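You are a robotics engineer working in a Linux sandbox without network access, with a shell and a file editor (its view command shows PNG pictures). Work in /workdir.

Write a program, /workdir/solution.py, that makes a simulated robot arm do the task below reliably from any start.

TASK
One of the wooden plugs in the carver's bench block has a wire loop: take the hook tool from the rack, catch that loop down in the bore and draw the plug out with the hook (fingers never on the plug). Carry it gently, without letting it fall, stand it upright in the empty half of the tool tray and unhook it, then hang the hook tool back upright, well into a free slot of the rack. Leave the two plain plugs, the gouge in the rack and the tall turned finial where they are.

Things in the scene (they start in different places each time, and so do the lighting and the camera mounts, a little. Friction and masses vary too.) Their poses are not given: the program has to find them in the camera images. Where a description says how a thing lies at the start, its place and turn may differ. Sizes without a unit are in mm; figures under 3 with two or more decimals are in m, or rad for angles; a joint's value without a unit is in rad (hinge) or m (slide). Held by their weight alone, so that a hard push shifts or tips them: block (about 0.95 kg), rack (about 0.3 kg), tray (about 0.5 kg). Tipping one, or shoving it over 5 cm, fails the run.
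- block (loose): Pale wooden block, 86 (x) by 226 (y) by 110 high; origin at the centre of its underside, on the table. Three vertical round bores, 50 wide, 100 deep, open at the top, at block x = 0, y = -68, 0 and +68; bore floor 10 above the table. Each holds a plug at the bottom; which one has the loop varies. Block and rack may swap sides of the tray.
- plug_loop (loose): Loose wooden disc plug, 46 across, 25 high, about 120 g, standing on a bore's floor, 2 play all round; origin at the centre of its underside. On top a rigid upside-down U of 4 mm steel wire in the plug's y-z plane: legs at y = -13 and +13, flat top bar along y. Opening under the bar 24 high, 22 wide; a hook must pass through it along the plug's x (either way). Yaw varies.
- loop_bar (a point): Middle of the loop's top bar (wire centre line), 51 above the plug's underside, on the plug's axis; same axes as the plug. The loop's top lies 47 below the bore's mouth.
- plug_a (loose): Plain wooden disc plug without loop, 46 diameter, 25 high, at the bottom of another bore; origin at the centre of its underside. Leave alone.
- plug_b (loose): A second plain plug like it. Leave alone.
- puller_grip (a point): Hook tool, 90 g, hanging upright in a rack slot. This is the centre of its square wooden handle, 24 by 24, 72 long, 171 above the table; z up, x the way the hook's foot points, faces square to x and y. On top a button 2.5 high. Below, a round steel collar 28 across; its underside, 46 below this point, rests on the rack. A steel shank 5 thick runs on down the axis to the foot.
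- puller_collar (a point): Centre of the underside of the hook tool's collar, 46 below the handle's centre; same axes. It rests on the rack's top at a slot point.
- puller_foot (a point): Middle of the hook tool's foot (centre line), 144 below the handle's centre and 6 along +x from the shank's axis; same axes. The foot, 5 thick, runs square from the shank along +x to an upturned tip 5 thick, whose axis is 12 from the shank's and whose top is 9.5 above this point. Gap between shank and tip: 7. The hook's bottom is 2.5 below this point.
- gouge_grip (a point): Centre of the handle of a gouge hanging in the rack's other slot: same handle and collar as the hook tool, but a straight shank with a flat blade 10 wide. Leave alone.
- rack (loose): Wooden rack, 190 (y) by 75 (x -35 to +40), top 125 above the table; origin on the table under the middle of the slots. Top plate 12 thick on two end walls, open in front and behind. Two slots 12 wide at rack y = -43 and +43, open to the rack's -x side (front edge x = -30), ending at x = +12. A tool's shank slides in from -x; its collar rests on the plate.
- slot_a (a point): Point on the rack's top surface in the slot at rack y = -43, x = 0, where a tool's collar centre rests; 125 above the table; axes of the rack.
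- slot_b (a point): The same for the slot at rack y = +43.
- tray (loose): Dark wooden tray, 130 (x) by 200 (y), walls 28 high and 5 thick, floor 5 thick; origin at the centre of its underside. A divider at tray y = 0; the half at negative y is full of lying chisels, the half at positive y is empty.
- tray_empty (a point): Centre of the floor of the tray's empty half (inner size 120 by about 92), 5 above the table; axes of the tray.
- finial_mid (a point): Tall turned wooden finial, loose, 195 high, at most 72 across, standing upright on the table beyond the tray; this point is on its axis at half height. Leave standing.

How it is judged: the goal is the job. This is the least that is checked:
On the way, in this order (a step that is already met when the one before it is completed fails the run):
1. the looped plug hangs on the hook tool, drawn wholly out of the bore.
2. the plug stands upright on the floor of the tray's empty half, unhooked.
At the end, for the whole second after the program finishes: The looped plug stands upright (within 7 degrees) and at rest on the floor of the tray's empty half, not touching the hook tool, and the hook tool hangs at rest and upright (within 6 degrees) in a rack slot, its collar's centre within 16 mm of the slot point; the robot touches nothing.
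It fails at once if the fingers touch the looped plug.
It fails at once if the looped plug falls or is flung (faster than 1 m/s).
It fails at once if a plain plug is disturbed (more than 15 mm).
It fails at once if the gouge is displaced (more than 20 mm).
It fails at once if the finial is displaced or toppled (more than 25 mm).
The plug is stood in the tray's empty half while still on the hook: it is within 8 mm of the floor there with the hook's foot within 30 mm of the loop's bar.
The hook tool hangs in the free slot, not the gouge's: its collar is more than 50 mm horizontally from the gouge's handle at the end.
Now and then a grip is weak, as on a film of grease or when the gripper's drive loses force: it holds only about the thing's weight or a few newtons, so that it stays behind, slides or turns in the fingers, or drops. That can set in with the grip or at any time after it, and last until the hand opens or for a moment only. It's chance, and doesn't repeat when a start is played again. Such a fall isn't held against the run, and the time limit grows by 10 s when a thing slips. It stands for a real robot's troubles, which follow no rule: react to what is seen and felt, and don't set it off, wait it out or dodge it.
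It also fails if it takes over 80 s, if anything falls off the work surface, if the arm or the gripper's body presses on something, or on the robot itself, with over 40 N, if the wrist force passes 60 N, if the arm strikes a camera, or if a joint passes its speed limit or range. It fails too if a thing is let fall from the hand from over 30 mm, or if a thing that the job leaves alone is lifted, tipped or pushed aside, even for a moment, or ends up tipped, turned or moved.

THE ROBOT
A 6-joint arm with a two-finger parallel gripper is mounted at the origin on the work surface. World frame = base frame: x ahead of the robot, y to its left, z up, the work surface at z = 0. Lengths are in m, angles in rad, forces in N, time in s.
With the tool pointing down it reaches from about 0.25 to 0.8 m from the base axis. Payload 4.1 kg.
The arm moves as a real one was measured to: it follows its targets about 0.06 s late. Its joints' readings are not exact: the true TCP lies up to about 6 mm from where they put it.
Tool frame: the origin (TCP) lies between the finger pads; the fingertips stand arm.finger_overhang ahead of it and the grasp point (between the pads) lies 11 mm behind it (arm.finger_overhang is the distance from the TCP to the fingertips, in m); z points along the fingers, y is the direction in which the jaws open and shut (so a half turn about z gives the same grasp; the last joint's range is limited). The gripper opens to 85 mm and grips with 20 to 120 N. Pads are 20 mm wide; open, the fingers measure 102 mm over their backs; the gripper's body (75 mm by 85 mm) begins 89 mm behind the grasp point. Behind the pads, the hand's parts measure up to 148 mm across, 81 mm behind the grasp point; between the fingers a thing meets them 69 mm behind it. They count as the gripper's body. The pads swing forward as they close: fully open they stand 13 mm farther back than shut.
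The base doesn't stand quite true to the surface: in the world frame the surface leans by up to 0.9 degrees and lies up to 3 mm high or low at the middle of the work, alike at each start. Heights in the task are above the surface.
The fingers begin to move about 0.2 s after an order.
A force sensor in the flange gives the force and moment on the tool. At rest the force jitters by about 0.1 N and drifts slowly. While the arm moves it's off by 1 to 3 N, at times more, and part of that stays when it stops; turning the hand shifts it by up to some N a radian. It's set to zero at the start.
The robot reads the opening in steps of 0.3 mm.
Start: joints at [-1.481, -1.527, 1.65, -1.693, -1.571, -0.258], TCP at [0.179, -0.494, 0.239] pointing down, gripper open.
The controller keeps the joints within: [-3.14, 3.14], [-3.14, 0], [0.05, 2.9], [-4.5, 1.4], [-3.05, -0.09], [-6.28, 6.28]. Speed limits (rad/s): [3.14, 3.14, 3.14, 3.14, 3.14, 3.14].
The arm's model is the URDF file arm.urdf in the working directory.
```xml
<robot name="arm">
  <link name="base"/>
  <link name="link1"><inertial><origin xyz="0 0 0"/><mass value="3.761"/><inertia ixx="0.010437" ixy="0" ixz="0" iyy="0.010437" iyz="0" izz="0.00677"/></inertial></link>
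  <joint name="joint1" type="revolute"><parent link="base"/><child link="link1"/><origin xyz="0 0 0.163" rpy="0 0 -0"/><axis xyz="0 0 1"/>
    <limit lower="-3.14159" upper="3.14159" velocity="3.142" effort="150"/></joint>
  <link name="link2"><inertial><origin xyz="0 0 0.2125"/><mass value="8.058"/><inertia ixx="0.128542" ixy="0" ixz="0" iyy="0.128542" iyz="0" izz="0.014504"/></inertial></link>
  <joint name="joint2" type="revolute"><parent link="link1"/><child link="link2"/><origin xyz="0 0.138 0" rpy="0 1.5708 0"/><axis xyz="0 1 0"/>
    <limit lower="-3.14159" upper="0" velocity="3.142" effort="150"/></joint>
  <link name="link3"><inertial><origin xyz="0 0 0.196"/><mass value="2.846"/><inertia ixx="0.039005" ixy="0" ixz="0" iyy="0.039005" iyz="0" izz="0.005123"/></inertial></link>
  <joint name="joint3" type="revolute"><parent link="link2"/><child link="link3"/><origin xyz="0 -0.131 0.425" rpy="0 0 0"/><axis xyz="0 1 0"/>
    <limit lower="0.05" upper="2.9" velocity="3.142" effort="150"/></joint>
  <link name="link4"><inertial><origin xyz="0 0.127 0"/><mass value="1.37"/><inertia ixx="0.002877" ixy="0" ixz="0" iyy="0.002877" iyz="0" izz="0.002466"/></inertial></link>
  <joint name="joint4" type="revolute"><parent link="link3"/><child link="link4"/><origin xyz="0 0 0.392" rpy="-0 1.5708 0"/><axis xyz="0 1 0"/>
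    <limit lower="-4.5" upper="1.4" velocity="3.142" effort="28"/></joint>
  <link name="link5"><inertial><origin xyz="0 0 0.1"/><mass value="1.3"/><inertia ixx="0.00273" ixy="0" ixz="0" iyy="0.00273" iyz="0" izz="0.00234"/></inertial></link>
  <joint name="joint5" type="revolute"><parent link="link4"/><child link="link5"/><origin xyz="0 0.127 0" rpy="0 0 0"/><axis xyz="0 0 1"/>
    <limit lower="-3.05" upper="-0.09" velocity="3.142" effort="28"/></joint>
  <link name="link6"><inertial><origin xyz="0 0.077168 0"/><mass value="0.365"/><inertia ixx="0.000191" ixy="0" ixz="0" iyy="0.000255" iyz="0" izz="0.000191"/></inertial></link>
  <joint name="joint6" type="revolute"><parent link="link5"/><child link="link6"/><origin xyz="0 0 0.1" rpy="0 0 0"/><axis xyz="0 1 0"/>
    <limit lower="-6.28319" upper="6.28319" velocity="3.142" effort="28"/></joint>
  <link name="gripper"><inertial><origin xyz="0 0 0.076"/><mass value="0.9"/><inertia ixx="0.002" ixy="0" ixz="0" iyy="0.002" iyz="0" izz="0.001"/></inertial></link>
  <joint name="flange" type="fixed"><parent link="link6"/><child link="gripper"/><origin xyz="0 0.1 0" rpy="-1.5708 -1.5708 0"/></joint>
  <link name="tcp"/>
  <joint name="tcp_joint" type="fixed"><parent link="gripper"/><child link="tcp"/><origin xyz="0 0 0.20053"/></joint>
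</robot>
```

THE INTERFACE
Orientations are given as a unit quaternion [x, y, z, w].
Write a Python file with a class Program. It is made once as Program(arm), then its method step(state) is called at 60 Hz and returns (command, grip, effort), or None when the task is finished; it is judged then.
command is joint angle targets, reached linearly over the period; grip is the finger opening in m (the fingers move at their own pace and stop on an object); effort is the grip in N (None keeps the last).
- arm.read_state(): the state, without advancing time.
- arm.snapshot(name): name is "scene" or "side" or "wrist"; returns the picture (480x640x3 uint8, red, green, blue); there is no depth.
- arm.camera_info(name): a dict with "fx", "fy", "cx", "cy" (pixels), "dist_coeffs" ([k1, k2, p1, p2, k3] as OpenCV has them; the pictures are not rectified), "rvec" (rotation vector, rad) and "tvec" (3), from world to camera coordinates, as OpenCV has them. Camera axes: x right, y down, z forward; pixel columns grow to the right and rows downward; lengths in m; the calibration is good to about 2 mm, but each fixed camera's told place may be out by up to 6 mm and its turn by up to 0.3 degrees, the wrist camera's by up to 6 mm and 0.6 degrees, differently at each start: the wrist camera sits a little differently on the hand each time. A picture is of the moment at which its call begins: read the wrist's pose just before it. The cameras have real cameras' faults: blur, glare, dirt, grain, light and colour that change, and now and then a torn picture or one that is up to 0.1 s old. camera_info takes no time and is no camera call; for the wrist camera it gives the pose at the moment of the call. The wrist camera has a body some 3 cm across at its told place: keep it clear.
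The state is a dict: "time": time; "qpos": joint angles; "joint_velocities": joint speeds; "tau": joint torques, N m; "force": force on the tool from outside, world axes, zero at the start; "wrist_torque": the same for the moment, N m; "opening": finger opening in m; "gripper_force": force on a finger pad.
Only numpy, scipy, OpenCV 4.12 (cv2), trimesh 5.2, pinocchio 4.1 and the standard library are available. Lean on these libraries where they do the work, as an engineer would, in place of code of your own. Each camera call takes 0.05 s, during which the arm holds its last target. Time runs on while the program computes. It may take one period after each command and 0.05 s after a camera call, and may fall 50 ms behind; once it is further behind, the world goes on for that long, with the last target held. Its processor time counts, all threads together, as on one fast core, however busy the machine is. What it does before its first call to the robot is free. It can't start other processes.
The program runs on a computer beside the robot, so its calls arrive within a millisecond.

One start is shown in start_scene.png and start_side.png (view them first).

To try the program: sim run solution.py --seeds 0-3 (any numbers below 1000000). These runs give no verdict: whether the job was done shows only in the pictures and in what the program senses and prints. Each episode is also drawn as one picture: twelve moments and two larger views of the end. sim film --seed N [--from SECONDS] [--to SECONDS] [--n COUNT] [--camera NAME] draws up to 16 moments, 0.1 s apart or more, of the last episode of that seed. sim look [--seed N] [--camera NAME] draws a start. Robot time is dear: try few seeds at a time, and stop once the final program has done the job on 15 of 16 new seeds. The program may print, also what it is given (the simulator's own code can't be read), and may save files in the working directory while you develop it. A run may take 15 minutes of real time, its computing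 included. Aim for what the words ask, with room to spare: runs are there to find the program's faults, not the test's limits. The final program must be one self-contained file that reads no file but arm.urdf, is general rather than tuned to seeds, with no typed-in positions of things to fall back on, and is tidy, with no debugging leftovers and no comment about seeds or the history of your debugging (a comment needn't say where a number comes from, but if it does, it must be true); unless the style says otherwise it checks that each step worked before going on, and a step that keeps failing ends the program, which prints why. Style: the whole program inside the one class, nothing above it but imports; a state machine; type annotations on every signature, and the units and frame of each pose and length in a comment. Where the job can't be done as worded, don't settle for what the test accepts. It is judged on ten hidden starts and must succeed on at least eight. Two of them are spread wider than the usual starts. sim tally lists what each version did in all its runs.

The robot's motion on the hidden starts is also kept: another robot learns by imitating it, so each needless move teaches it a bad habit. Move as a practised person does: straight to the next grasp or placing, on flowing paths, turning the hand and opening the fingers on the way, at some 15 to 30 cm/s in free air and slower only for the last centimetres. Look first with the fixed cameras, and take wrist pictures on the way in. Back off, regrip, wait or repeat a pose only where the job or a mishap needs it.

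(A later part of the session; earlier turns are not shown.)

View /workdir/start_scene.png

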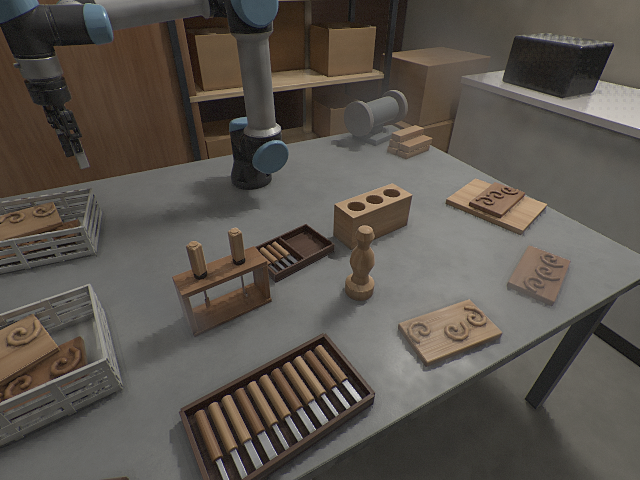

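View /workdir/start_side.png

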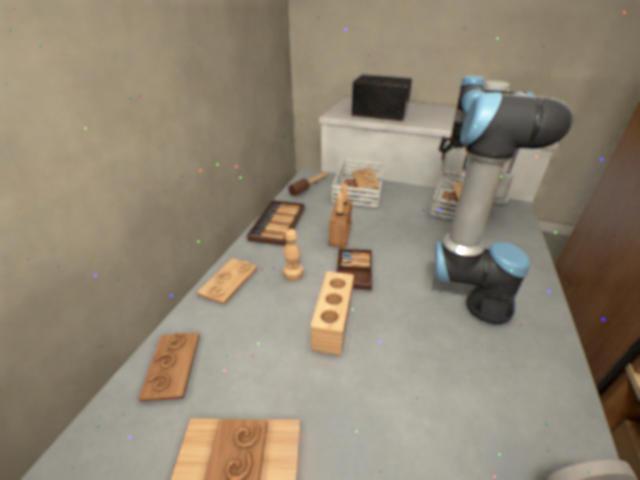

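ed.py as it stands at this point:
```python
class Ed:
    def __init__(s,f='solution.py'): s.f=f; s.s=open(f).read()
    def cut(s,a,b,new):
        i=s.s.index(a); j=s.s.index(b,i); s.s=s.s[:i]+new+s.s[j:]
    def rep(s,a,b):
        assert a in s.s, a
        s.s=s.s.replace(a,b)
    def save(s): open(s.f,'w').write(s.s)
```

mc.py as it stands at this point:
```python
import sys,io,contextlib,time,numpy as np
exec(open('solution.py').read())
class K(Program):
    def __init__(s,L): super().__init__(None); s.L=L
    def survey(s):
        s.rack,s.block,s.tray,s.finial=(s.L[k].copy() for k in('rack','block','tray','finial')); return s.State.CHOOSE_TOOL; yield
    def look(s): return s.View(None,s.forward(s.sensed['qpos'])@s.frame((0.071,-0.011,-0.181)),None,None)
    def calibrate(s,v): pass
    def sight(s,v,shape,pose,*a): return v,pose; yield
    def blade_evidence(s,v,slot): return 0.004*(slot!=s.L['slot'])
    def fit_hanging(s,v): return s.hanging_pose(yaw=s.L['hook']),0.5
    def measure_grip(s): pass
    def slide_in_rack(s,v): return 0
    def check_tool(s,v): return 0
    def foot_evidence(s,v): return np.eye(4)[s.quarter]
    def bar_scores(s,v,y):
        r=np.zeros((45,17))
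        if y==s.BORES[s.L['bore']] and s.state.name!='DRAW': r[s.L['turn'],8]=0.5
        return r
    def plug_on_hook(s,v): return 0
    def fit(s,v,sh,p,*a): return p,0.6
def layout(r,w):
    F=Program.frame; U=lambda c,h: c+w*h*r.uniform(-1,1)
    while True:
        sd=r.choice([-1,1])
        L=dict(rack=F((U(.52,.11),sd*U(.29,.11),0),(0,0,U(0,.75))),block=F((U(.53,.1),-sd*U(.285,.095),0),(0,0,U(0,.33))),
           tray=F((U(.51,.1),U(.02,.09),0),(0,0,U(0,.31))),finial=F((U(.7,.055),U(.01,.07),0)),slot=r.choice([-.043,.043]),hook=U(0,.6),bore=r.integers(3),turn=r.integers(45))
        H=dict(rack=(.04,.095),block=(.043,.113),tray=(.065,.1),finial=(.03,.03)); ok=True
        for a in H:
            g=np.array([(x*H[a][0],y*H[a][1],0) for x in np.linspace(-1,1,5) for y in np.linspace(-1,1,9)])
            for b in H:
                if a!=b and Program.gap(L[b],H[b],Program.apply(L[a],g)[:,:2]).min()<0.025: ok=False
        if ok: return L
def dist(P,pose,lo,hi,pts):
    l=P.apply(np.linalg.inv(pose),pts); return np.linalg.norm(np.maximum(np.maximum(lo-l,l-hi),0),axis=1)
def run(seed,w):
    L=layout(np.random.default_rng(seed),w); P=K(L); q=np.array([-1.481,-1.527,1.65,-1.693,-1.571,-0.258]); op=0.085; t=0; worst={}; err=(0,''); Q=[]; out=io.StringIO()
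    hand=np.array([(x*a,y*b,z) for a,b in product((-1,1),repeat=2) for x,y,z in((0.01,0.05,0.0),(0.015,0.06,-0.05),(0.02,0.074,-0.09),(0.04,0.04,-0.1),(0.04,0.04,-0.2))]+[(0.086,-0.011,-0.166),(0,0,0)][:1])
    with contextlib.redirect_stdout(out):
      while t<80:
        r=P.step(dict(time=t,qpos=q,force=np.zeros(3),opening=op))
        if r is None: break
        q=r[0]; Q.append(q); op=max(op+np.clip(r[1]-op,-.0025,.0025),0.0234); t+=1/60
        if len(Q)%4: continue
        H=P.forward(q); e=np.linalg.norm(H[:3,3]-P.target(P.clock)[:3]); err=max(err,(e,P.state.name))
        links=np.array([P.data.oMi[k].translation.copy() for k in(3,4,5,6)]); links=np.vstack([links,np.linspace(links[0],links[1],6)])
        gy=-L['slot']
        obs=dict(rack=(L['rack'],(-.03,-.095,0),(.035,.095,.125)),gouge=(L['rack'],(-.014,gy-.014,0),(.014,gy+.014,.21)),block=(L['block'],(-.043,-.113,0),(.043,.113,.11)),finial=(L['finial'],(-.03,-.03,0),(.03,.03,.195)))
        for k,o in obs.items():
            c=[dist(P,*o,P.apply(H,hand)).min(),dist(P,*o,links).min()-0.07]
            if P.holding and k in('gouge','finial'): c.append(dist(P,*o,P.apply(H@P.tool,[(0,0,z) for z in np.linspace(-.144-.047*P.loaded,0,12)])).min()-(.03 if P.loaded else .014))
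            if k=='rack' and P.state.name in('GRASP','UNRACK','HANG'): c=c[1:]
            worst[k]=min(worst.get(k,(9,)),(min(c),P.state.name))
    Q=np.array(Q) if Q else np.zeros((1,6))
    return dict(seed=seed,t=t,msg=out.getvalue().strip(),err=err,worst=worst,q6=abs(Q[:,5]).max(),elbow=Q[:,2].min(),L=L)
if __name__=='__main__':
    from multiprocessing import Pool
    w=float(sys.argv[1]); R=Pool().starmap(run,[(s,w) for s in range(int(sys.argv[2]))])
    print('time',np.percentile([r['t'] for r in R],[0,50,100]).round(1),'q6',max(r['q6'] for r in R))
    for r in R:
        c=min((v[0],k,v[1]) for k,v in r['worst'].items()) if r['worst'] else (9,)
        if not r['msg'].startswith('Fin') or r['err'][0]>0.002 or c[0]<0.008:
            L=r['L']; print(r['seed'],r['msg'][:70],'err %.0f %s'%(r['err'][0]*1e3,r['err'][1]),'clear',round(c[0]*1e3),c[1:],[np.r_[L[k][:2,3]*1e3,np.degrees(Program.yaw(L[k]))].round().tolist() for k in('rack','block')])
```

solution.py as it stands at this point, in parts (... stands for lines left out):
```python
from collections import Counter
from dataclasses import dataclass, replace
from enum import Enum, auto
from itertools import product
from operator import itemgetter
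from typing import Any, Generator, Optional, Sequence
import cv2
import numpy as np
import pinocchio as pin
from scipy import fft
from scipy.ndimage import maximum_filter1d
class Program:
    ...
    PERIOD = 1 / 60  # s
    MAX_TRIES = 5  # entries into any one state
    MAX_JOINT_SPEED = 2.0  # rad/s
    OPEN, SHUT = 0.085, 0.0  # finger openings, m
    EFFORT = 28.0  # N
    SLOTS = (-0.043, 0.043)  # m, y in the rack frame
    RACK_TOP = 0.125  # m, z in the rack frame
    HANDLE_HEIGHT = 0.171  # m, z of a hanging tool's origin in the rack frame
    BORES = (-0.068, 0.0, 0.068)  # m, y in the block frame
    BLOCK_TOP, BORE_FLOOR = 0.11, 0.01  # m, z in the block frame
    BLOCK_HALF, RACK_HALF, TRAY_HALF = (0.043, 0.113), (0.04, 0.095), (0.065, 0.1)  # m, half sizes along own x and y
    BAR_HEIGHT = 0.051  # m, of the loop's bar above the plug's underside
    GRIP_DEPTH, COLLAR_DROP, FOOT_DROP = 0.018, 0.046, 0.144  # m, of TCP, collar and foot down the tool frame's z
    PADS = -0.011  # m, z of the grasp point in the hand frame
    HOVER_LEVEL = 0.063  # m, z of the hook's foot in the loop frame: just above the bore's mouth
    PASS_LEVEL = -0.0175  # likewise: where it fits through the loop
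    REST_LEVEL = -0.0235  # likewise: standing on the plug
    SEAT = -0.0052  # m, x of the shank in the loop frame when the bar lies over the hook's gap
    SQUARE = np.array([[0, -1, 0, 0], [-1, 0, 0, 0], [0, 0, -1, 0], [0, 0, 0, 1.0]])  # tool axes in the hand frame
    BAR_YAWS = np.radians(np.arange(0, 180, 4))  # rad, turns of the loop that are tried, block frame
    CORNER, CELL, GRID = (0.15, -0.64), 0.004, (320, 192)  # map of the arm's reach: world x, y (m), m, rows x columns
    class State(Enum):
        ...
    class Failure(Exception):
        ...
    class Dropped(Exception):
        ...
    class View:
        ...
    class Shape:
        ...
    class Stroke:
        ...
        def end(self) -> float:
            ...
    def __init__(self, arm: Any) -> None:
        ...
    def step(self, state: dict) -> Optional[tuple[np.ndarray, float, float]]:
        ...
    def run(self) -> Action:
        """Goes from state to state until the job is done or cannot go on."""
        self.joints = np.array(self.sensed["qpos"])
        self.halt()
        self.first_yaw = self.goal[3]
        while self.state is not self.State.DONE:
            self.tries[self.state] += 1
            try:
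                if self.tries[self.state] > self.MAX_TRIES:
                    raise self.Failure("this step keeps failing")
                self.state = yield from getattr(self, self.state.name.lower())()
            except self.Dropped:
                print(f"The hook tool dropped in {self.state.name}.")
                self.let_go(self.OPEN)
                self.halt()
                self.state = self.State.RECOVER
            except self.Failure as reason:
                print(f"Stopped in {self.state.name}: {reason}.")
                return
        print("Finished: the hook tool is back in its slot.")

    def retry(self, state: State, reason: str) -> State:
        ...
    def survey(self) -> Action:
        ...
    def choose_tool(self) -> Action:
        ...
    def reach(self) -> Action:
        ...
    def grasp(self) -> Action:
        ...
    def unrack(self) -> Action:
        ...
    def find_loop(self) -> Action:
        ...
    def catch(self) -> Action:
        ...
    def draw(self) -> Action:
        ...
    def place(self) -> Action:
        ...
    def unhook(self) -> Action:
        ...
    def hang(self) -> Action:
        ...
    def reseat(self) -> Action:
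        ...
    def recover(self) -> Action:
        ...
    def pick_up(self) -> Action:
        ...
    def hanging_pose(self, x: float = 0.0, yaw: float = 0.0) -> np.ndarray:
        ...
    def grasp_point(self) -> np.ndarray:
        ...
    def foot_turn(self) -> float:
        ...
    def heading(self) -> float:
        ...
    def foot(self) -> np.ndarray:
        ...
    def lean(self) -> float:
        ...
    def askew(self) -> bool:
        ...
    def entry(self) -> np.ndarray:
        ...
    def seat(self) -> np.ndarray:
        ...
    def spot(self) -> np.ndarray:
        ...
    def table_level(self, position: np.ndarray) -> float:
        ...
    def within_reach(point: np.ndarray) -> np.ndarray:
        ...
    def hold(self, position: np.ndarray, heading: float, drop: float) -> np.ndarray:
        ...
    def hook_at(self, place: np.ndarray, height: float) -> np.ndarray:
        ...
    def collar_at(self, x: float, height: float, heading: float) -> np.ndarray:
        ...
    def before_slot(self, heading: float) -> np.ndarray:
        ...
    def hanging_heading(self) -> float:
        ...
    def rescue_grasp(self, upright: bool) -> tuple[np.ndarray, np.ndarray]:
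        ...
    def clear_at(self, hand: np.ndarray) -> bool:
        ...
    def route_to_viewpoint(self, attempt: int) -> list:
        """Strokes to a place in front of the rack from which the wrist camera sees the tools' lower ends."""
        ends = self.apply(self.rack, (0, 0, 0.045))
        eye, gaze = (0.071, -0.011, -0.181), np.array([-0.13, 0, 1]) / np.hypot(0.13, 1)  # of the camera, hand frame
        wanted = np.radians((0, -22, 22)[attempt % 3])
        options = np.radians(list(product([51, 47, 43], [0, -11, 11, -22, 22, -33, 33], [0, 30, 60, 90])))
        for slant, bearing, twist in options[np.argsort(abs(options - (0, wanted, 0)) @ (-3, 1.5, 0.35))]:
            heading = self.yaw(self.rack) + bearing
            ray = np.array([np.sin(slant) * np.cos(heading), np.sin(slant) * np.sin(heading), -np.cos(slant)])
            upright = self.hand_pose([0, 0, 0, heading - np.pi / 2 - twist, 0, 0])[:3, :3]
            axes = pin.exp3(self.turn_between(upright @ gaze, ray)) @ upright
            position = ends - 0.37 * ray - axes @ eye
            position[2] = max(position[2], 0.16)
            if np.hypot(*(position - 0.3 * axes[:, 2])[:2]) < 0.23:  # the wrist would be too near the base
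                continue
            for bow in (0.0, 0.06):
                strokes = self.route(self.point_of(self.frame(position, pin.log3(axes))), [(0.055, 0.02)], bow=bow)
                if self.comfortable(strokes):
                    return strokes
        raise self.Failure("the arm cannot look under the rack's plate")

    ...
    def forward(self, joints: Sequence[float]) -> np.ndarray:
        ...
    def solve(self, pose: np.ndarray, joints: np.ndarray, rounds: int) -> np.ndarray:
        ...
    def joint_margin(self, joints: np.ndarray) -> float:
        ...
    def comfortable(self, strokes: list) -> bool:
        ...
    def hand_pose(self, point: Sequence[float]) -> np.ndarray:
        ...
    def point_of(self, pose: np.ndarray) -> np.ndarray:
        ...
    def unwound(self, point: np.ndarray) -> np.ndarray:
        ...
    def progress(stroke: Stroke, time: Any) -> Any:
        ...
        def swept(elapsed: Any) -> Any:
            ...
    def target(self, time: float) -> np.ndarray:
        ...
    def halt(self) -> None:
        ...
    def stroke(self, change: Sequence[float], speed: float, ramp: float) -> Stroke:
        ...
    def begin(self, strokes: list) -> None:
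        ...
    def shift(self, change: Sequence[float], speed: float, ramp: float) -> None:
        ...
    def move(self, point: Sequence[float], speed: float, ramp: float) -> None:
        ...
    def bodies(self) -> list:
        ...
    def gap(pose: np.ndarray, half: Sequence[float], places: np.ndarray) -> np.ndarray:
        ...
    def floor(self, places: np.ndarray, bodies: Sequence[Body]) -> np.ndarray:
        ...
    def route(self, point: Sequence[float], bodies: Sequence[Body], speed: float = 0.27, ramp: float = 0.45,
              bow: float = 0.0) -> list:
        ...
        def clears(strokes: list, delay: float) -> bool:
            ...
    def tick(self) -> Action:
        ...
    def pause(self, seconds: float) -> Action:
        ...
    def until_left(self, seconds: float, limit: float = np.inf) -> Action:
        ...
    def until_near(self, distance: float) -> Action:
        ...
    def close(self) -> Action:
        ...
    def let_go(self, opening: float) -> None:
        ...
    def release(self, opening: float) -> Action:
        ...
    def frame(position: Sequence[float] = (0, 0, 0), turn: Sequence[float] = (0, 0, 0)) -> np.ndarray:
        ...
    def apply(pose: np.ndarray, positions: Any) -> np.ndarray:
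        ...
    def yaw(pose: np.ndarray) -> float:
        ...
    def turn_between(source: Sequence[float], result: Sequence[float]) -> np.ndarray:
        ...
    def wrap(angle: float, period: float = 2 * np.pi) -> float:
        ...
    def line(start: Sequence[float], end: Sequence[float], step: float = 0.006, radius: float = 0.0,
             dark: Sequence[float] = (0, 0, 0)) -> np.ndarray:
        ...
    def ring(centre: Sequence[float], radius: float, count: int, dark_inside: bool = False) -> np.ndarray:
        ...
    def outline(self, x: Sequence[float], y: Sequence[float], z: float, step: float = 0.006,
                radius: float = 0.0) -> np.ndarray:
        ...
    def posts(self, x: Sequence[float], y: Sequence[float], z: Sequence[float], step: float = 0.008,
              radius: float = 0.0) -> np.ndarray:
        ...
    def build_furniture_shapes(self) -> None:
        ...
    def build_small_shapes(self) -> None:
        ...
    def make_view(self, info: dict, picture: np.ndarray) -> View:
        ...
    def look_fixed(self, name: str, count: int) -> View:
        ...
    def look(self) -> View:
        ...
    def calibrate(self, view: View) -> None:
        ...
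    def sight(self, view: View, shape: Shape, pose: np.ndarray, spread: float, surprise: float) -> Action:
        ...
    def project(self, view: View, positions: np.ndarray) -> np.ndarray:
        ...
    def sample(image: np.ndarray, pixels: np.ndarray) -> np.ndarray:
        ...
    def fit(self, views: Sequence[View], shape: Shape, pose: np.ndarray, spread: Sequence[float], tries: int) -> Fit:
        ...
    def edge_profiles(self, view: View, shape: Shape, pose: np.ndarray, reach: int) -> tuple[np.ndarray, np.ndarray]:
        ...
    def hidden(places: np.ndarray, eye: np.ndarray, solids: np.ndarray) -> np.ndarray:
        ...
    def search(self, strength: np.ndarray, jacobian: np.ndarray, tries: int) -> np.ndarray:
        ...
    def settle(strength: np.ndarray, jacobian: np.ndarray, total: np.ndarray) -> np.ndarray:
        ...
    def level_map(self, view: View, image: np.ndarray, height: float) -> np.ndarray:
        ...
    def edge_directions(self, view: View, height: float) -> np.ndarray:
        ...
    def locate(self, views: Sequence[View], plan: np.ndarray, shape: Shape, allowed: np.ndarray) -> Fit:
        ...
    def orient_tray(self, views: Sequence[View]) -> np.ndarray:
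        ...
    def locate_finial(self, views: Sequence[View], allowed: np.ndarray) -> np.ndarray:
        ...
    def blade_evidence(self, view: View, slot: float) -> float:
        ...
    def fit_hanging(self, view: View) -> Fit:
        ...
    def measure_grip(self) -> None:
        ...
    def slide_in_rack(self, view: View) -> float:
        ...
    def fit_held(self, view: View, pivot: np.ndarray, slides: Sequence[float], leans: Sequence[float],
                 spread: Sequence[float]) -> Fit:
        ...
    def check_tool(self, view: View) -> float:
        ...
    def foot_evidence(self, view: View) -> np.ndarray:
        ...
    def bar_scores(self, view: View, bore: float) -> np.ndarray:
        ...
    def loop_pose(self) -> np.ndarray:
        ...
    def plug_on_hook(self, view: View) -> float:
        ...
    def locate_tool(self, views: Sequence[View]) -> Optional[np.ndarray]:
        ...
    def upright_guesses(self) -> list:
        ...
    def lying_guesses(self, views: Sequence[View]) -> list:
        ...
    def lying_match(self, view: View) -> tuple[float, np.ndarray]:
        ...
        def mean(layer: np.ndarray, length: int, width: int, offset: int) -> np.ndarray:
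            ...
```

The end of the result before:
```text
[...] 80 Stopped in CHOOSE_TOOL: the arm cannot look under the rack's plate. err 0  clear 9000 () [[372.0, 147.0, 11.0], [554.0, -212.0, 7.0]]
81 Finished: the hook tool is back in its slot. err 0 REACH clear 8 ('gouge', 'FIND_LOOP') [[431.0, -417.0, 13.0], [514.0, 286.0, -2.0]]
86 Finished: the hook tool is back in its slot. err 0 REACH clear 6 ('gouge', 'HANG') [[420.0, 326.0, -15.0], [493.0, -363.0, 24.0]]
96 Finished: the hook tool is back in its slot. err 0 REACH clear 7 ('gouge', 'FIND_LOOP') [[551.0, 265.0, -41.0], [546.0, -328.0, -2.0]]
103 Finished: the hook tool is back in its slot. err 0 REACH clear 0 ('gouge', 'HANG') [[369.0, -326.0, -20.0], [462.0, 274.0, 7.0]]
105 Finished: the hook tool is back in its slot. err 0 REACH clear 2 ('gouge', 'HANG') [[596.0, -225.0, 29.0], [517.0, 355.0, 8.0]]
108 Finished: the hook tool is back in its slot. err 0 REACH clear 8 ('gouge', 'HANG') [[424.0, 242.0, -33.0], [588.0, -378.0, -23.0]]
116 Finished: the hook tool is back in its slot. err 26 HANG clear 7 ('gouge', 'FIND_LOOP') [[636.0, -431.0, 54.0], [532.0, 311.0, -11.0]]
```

```bash
cd /workdir && python3 - <<'E'
from ed import Ed
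e=Ed('mc.py')
e.rep("    with contextlib","""    def hand_at(op):
        h=op/2; return np.array([(x*a,y*b,z) for a,b in product((-1,1),repeat=2) for x,y,z in((0.01,h+.009,0.008),(0.01,h+.009,-0.02),(0.01,h+0.018,-0.04),(0.02,0.074,-0.08),(0.04,0.04,-0.1),(0.04,0.04,-0.2))]+[(0.086,-0.011,-0.166)])
    with contextlib""")
e.rep("P.apply(H,hand))","P.apply(H,hand_at(op)))")
e.rep("(min(c),P.state.name))","(min(c),P.state.name+str(np.argmin(c))+str((P.apply(np.linalg.inv(L['rack']),H[:3,3])*1e3-(0,L['slot']*1e3,0)).round())))")
e.rep("(.03 if P.loaded else .014))","(.03 if P.loaded else .014))")
e.rep("c[0]<0.008","c[0]<0.012")
e.save()
E
OMP_NUM_THREADS=1 python3 mc.py 1.4 160 | sed 's/Finished: the hook tool is back in its slot.//'
```

```text
time [ 0.  21.1 26.3] q6 4.929317792664468
4  err 0 REACH clear 7 ('gouge', 'HANG2[-15. -79. 357.]') [[523.0, 437.0, -50.0], [560.0, -252.0, 16.0]]
9  err 0 REACH clear 7 ('gouge', 'FIND_LOOP2[-17.  78. 357.]') [[645.0, -322.0, 35.0], [560.0, 304.0, 16.0]]
13  err 0 REACH clear 9 ('gouge', 'FIND_LOOP2[ -33. -113.  272.]') [[629.0, 386.0, -29.0], [412.0, -404.0, 6.0]]
17  err 0 REACH clear 9 ('gouge', 'HANG2[ 15. -62. 356.]') [[416.0, 308.0, -16.0], [450.0, -255.0, -4.0]]
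18  err 0 CHOOSE_TOOL clear 8 ('gouge', 'HANG2[ -15. -109.  356.]') [[374.0, 363.0, 21.0], [565.0, -322.0, -20.0]]
20  err 0 CHOOSE_TOOL clear 7 ('gouge', 'FIND_LOOP2[-14. -79. 357.]') [[392.0, 181.0, -15.0], [463.0, -316.0, 10.0]]
26  err 0 REACH clear 7 ('gouge', 'FIND_LOOP2[ 11.  71. 357.]') [[445.0, -306.0, 42.0], [484.0, 393.0, -14.0]]
29  err 0 REACH clear 8 ('gouge', 'HANG2[ -16. -110.  356.]') [[423.0, 395.0, -9.0], [398.0, -405.0, 23.0]]
30  err 0 REACH clear 7 ('gouge', 'HANG2[-19.  96. 356.]') [[602.0, -324.0, 29.0], [532.0, 387.0, -18.0]]
32  err 0 REACH clear 9 ('gouge', 'HANG2[-25.  96. 356.]') [[467.0, -249.0, 11.0], [403.0, 398.0, 9.0]]
33  err 0 REACH clear 8 ('gouge', 'FIND_LOOP2[-35. 108. 272.]') [[667.0, -302.0, 16.0], [578.0, 340.0, -22.0]]
34  err 0 REACH clear 11 ('gouge', 'HANG2[-30.  97. 354.]') [[635.0, -211.0, 18.0], [526.0, 362.0, 20.0]]
35  err 0 REACH clear 7 ('gouge', 'FIND_LOOP2[  2.  77. 357.]') [[507.0, -424.0, 54.0], [417.0, 152.0, -2.0]]
38  err 0 REACH clear 7 ('gouge', 'HANG2[-15.  90. 357.]') [[443.0, -358.0, 16.0], [651.0, 163.0, 18.0]]
40  err 0 REACH clear 7 ('gouge', 'HANG2[-13. -75. 357.]') [[580.0, 426.0, -53.0], [583.0, -397.0, -1.0]]
48  err 0 REACH clear 7 ('gouge', 'FIND_LOOP2[ -9.  99. 357.]') [[549.0, -294.0, 23.0], [573.0, 382.0, 5.0]]
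52  err 0 REACH clear 7 ('gouge', 'HANG2[ -7. -79. 357.]') [[543.0, 296.0, -59.0], [544.0, -410.0, -5.0]]
72  err 0 CHOOSE_TOOL clear 7 ('gouge', 'HANG2[ 15. -66. 357.]') [[368.0, 207.0, -46.0], [590.0, -235.0, 4.0]]
80 Stopped in CHOOSE_TOOL: the arm cannot look under the rack's plate. err 0  clear 9000 () [[372.0, 147.0, 11.0], [554.0, -212.0, 7.0]]
81  err 0 REACH clear 8 ('gouge', 'FIND_LOOP2[-20.  96. 357.]') [[431.0, -417.0, 13.0], [514.0, 286.0, -2.0]]
85  err 0 REACH clear 9 ('gouge', 'HANG2[-28. -99. 355.]') [[616.0, 338.0, -49.0], [626.0, -369.0, -22.0]]
86  err 0 REACH clear 6 ('gouge', 'HANG2[ -19. -103.  355.]') [[420.0, 326.0, -15.0], [493.0, -363.0, 24.0]]
87  err 0 REACH clear 8 ('gouge', 'FIND_LOOP2[ -36. -102.  272.]') [[583.0, 307.0, -30.0], [404.0, -258.0, -24.0]]
89  err 0 REACH clear 9 ('gouge', 'HANG2[ 16. -63. 357.]') [[603.0, 361.0, -58.0], [541.0, -392.0, 15.0]]
90  err 0 REACH clear 11 ('gouge', 'HANG2[ 29. -69. 355.]') [[450.0, 392.0, -53.0], [646.0, -184.0, -10.0]]
96  err 0 REACH clear 7 ('gouge', 'FIND_LOOP2[ 11. -75. 357.]') [[551.0, 265.0, -41.0], [546.0, -328.0, -2.0]]
105  err 0 REACH clear 7 ('gouge', 'FIND_LOOP2[-18.  95. 357.]') [[596.0, -225.0, 29.0], [517.0, 355.0, 8.0]]
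108  err 0 REACH clear 8 ('gouge', 'HANG2[ 23. -67. 355.]') [[424.0, 242.0, -33.0], [588.0, -378.0, -23.0]]
113  err 0 REACH clear 11 ('gouge', 'FIND_LOOP2[-30.  98. 355.]') [[491.0, -380.0, 7.0], [554.0, 206.0, -10.0]]
116  err 26 HANG clear 7 ('gouge', 'FIND_LOOP2[  8.  77. 357.]') [[636.0, -431.0, 54.0], [532.0, 311.0, -11.0]]
128  err 0 REACH clear 6 ('gouge', 'HANG2[ 19. -96. 356.]') [[511.0, 270.0, -12.0], [412.0, -308.0, 22.0]]
137  err 0 REACH clear 8 ('gouge', 'FIND_LOOP2[  9. -64. 357.]') [[669.0, 277.0, -54.0], [497.0, -377.0, 4.0]]
140  err 0 REACH clear 7 ('gouge', 'FIND_LOOP2[ -3. -83. 357.]') [[557.0, 354.0, -33.0], [559.0, -301.0, -2.0]]
147  err 0 REACH clear 11 ('gouge', 'FIND_LOOP2[-30. -99. 355.]') [[674.0, 268.0, -14.0], [599.0, -205.0, -0.0]]
152  err 0 REACH clear 7 ('gouge', 'FIND_LOOP2[ -6.  84. 357.]') [[554.0, -427.0, 38.0], [453.0, 297.0, 20.0]]
```

```bash
cd /workdir && python3 - <<'E'
from ed import Ed
e=Ed()
e.rep("list(product([51, 47, 43], [0, -11, 11, -22, 22, -33, 33], [0, 30, 60, 90]))","list(product([51, 47, 43, 39], range(-44, 45, 11), [0, 30, 60, 90]))")
e.save()
E
cat > vp.py <<'E'
from mc import *
F=Program.frame
for x,y in((.36,.15),(.36,.22),(.36,-.15),(.36,-.22),(.40,.17),(.40,-.17),(.44,.18),(.44,-.18),(.68,.35),(.68,-.35),(.33,.42),(.33,-.42)):
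    row=[]
    for yaw in(-60,-40,-20,0,20,40,60):
        L=layout(np.random.default_rng(0),1); sd=np.sign(y); L['rack']=F((x,y,0),(0,0,np.radians(yaw))); L['block']=F((.53,-sd*.28,0)); L['tray']=F((.53,0,0))
        P=K(L); P.rack,P.block,P.tray,P.finial=(L[k] for k in('rack','block','tray','finial')); P.sensed=dict(qpos=np.array([-1.481,-1.527,1.65,-1.693,-1.571,-0.258])); P.joints=P.sensed['qpos']; P.halt()
        t=time.process_time()
        try:
            S=P.route_to_viewpoint(0); H=P.hand_pose(P.goal+sum(s.change for s in S)); g=np.linalg.inv(L['rack'])[:3,:3]@H[:3,:3]@(-.13,0,1)
            row.append('%2.0f/%3.0f %.2fs'%(np.degrees(np.arctan2(np.hypot(*g[:2]),-g[2])),np.degrees(np.arctan2(g[1],g[0])),time.process_time()-t))
        except Program.Failure: row.append('FAIL   %.2fs'%(time.process_time()-t))
    print(x,y,' | '.join(row))
E
OMP_NUM_THREADS=1 python3 vp.py
```

```text
0.36 0.15 51/ -0 0.02s | 43/ -0 0.09s | 39/-11 0.40s | 39/-33 0.55s | 51/ 44 0.35s | 51/ 33 0.01s | 51/ 11 0.01s
0.36 0.22 51/ -0 0.01s | 51/ -0 0.02s | 47/  0 0.04s | 43/  0 0.18s | 43/-11 0.19s | 51/ 44 0.04s | 51/ 22 0.01s
0.36 -0.15 51/-11 0.27s | 51/-33 0.34s | 51/ 44 0.19s | 51/ 33 0.01s | 51/ 11 0.01s | 51/ -0 0.00s | 51/  0 0.00s
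0.36 -0.22 51/-11 0.20s | 39/-11 0.08s | 51/ 44 0.03s | 51/ 22 0.01s | 51/  0 0.00s | 51/ -0 0.01s | 51/  0 0.00s
0.4 0.17 51/ -0 0.01s | 51/ -0 0.01s | 47/  0 0.03s | 51/-22 0.12s | 47/-33 0.11s | 51/ 33 0.01s | 51/ 11 0.01s
0.4 -0.17 39/ -0 0.18s | 39/ -0 0.07s | 43/-22 0.06s | 51/ 22 0.01s | 51/ 11 0.01s | 51/ -0 0.01s | 51/  0 0.01s
0.44 0.18 51/ -0 0.01s | 51/ -0 0.01s | 51/  0 0.01s | 51/ -0 0.02s | 47/-11 0.02s | 51/ 11 0.01s | 51/ 11 0.01s
0.44 -0.18 51/ -0 0.01s | 51/-11 0.04s | 47/-22 0.03s | 51/ 22 0.01s | 51/  0 0.01s | 51/ -0 0.00s | 51/  0 0.01s
0.68 0.35 51/ 11 0.09s | 51/ -0 0.01s | 51/  0 0.01s | 51/ -0 0.01s | 51/  0 0.01s | 51/ -0 0.03s | 51/  0 0.01s
0.68 -0.35 51/ -0 0.01s | 51/ -0 0.01s | 51/  0 0.01s | 51/ -0 0.01s | 51/  0 0.00s | 51/ -0 0.01s | 51/  0 0.01s
0.33 0.42 51/ -0 0.01s | 51/ -0 0.01s | 51/  0 0.01s | 51/ -0 0.01s | 51/  0 0.01s | 51/-11 0.05s | 47/  0 0.07s
0.33 -0.42 51/-11 0.02s | 51/ 22 0.02s | 51/ 11 0.00s | 51/ -0 0.01s | 51/  0 0.00s | 51/ -0 0.00s | 51/  0 0.00s
```

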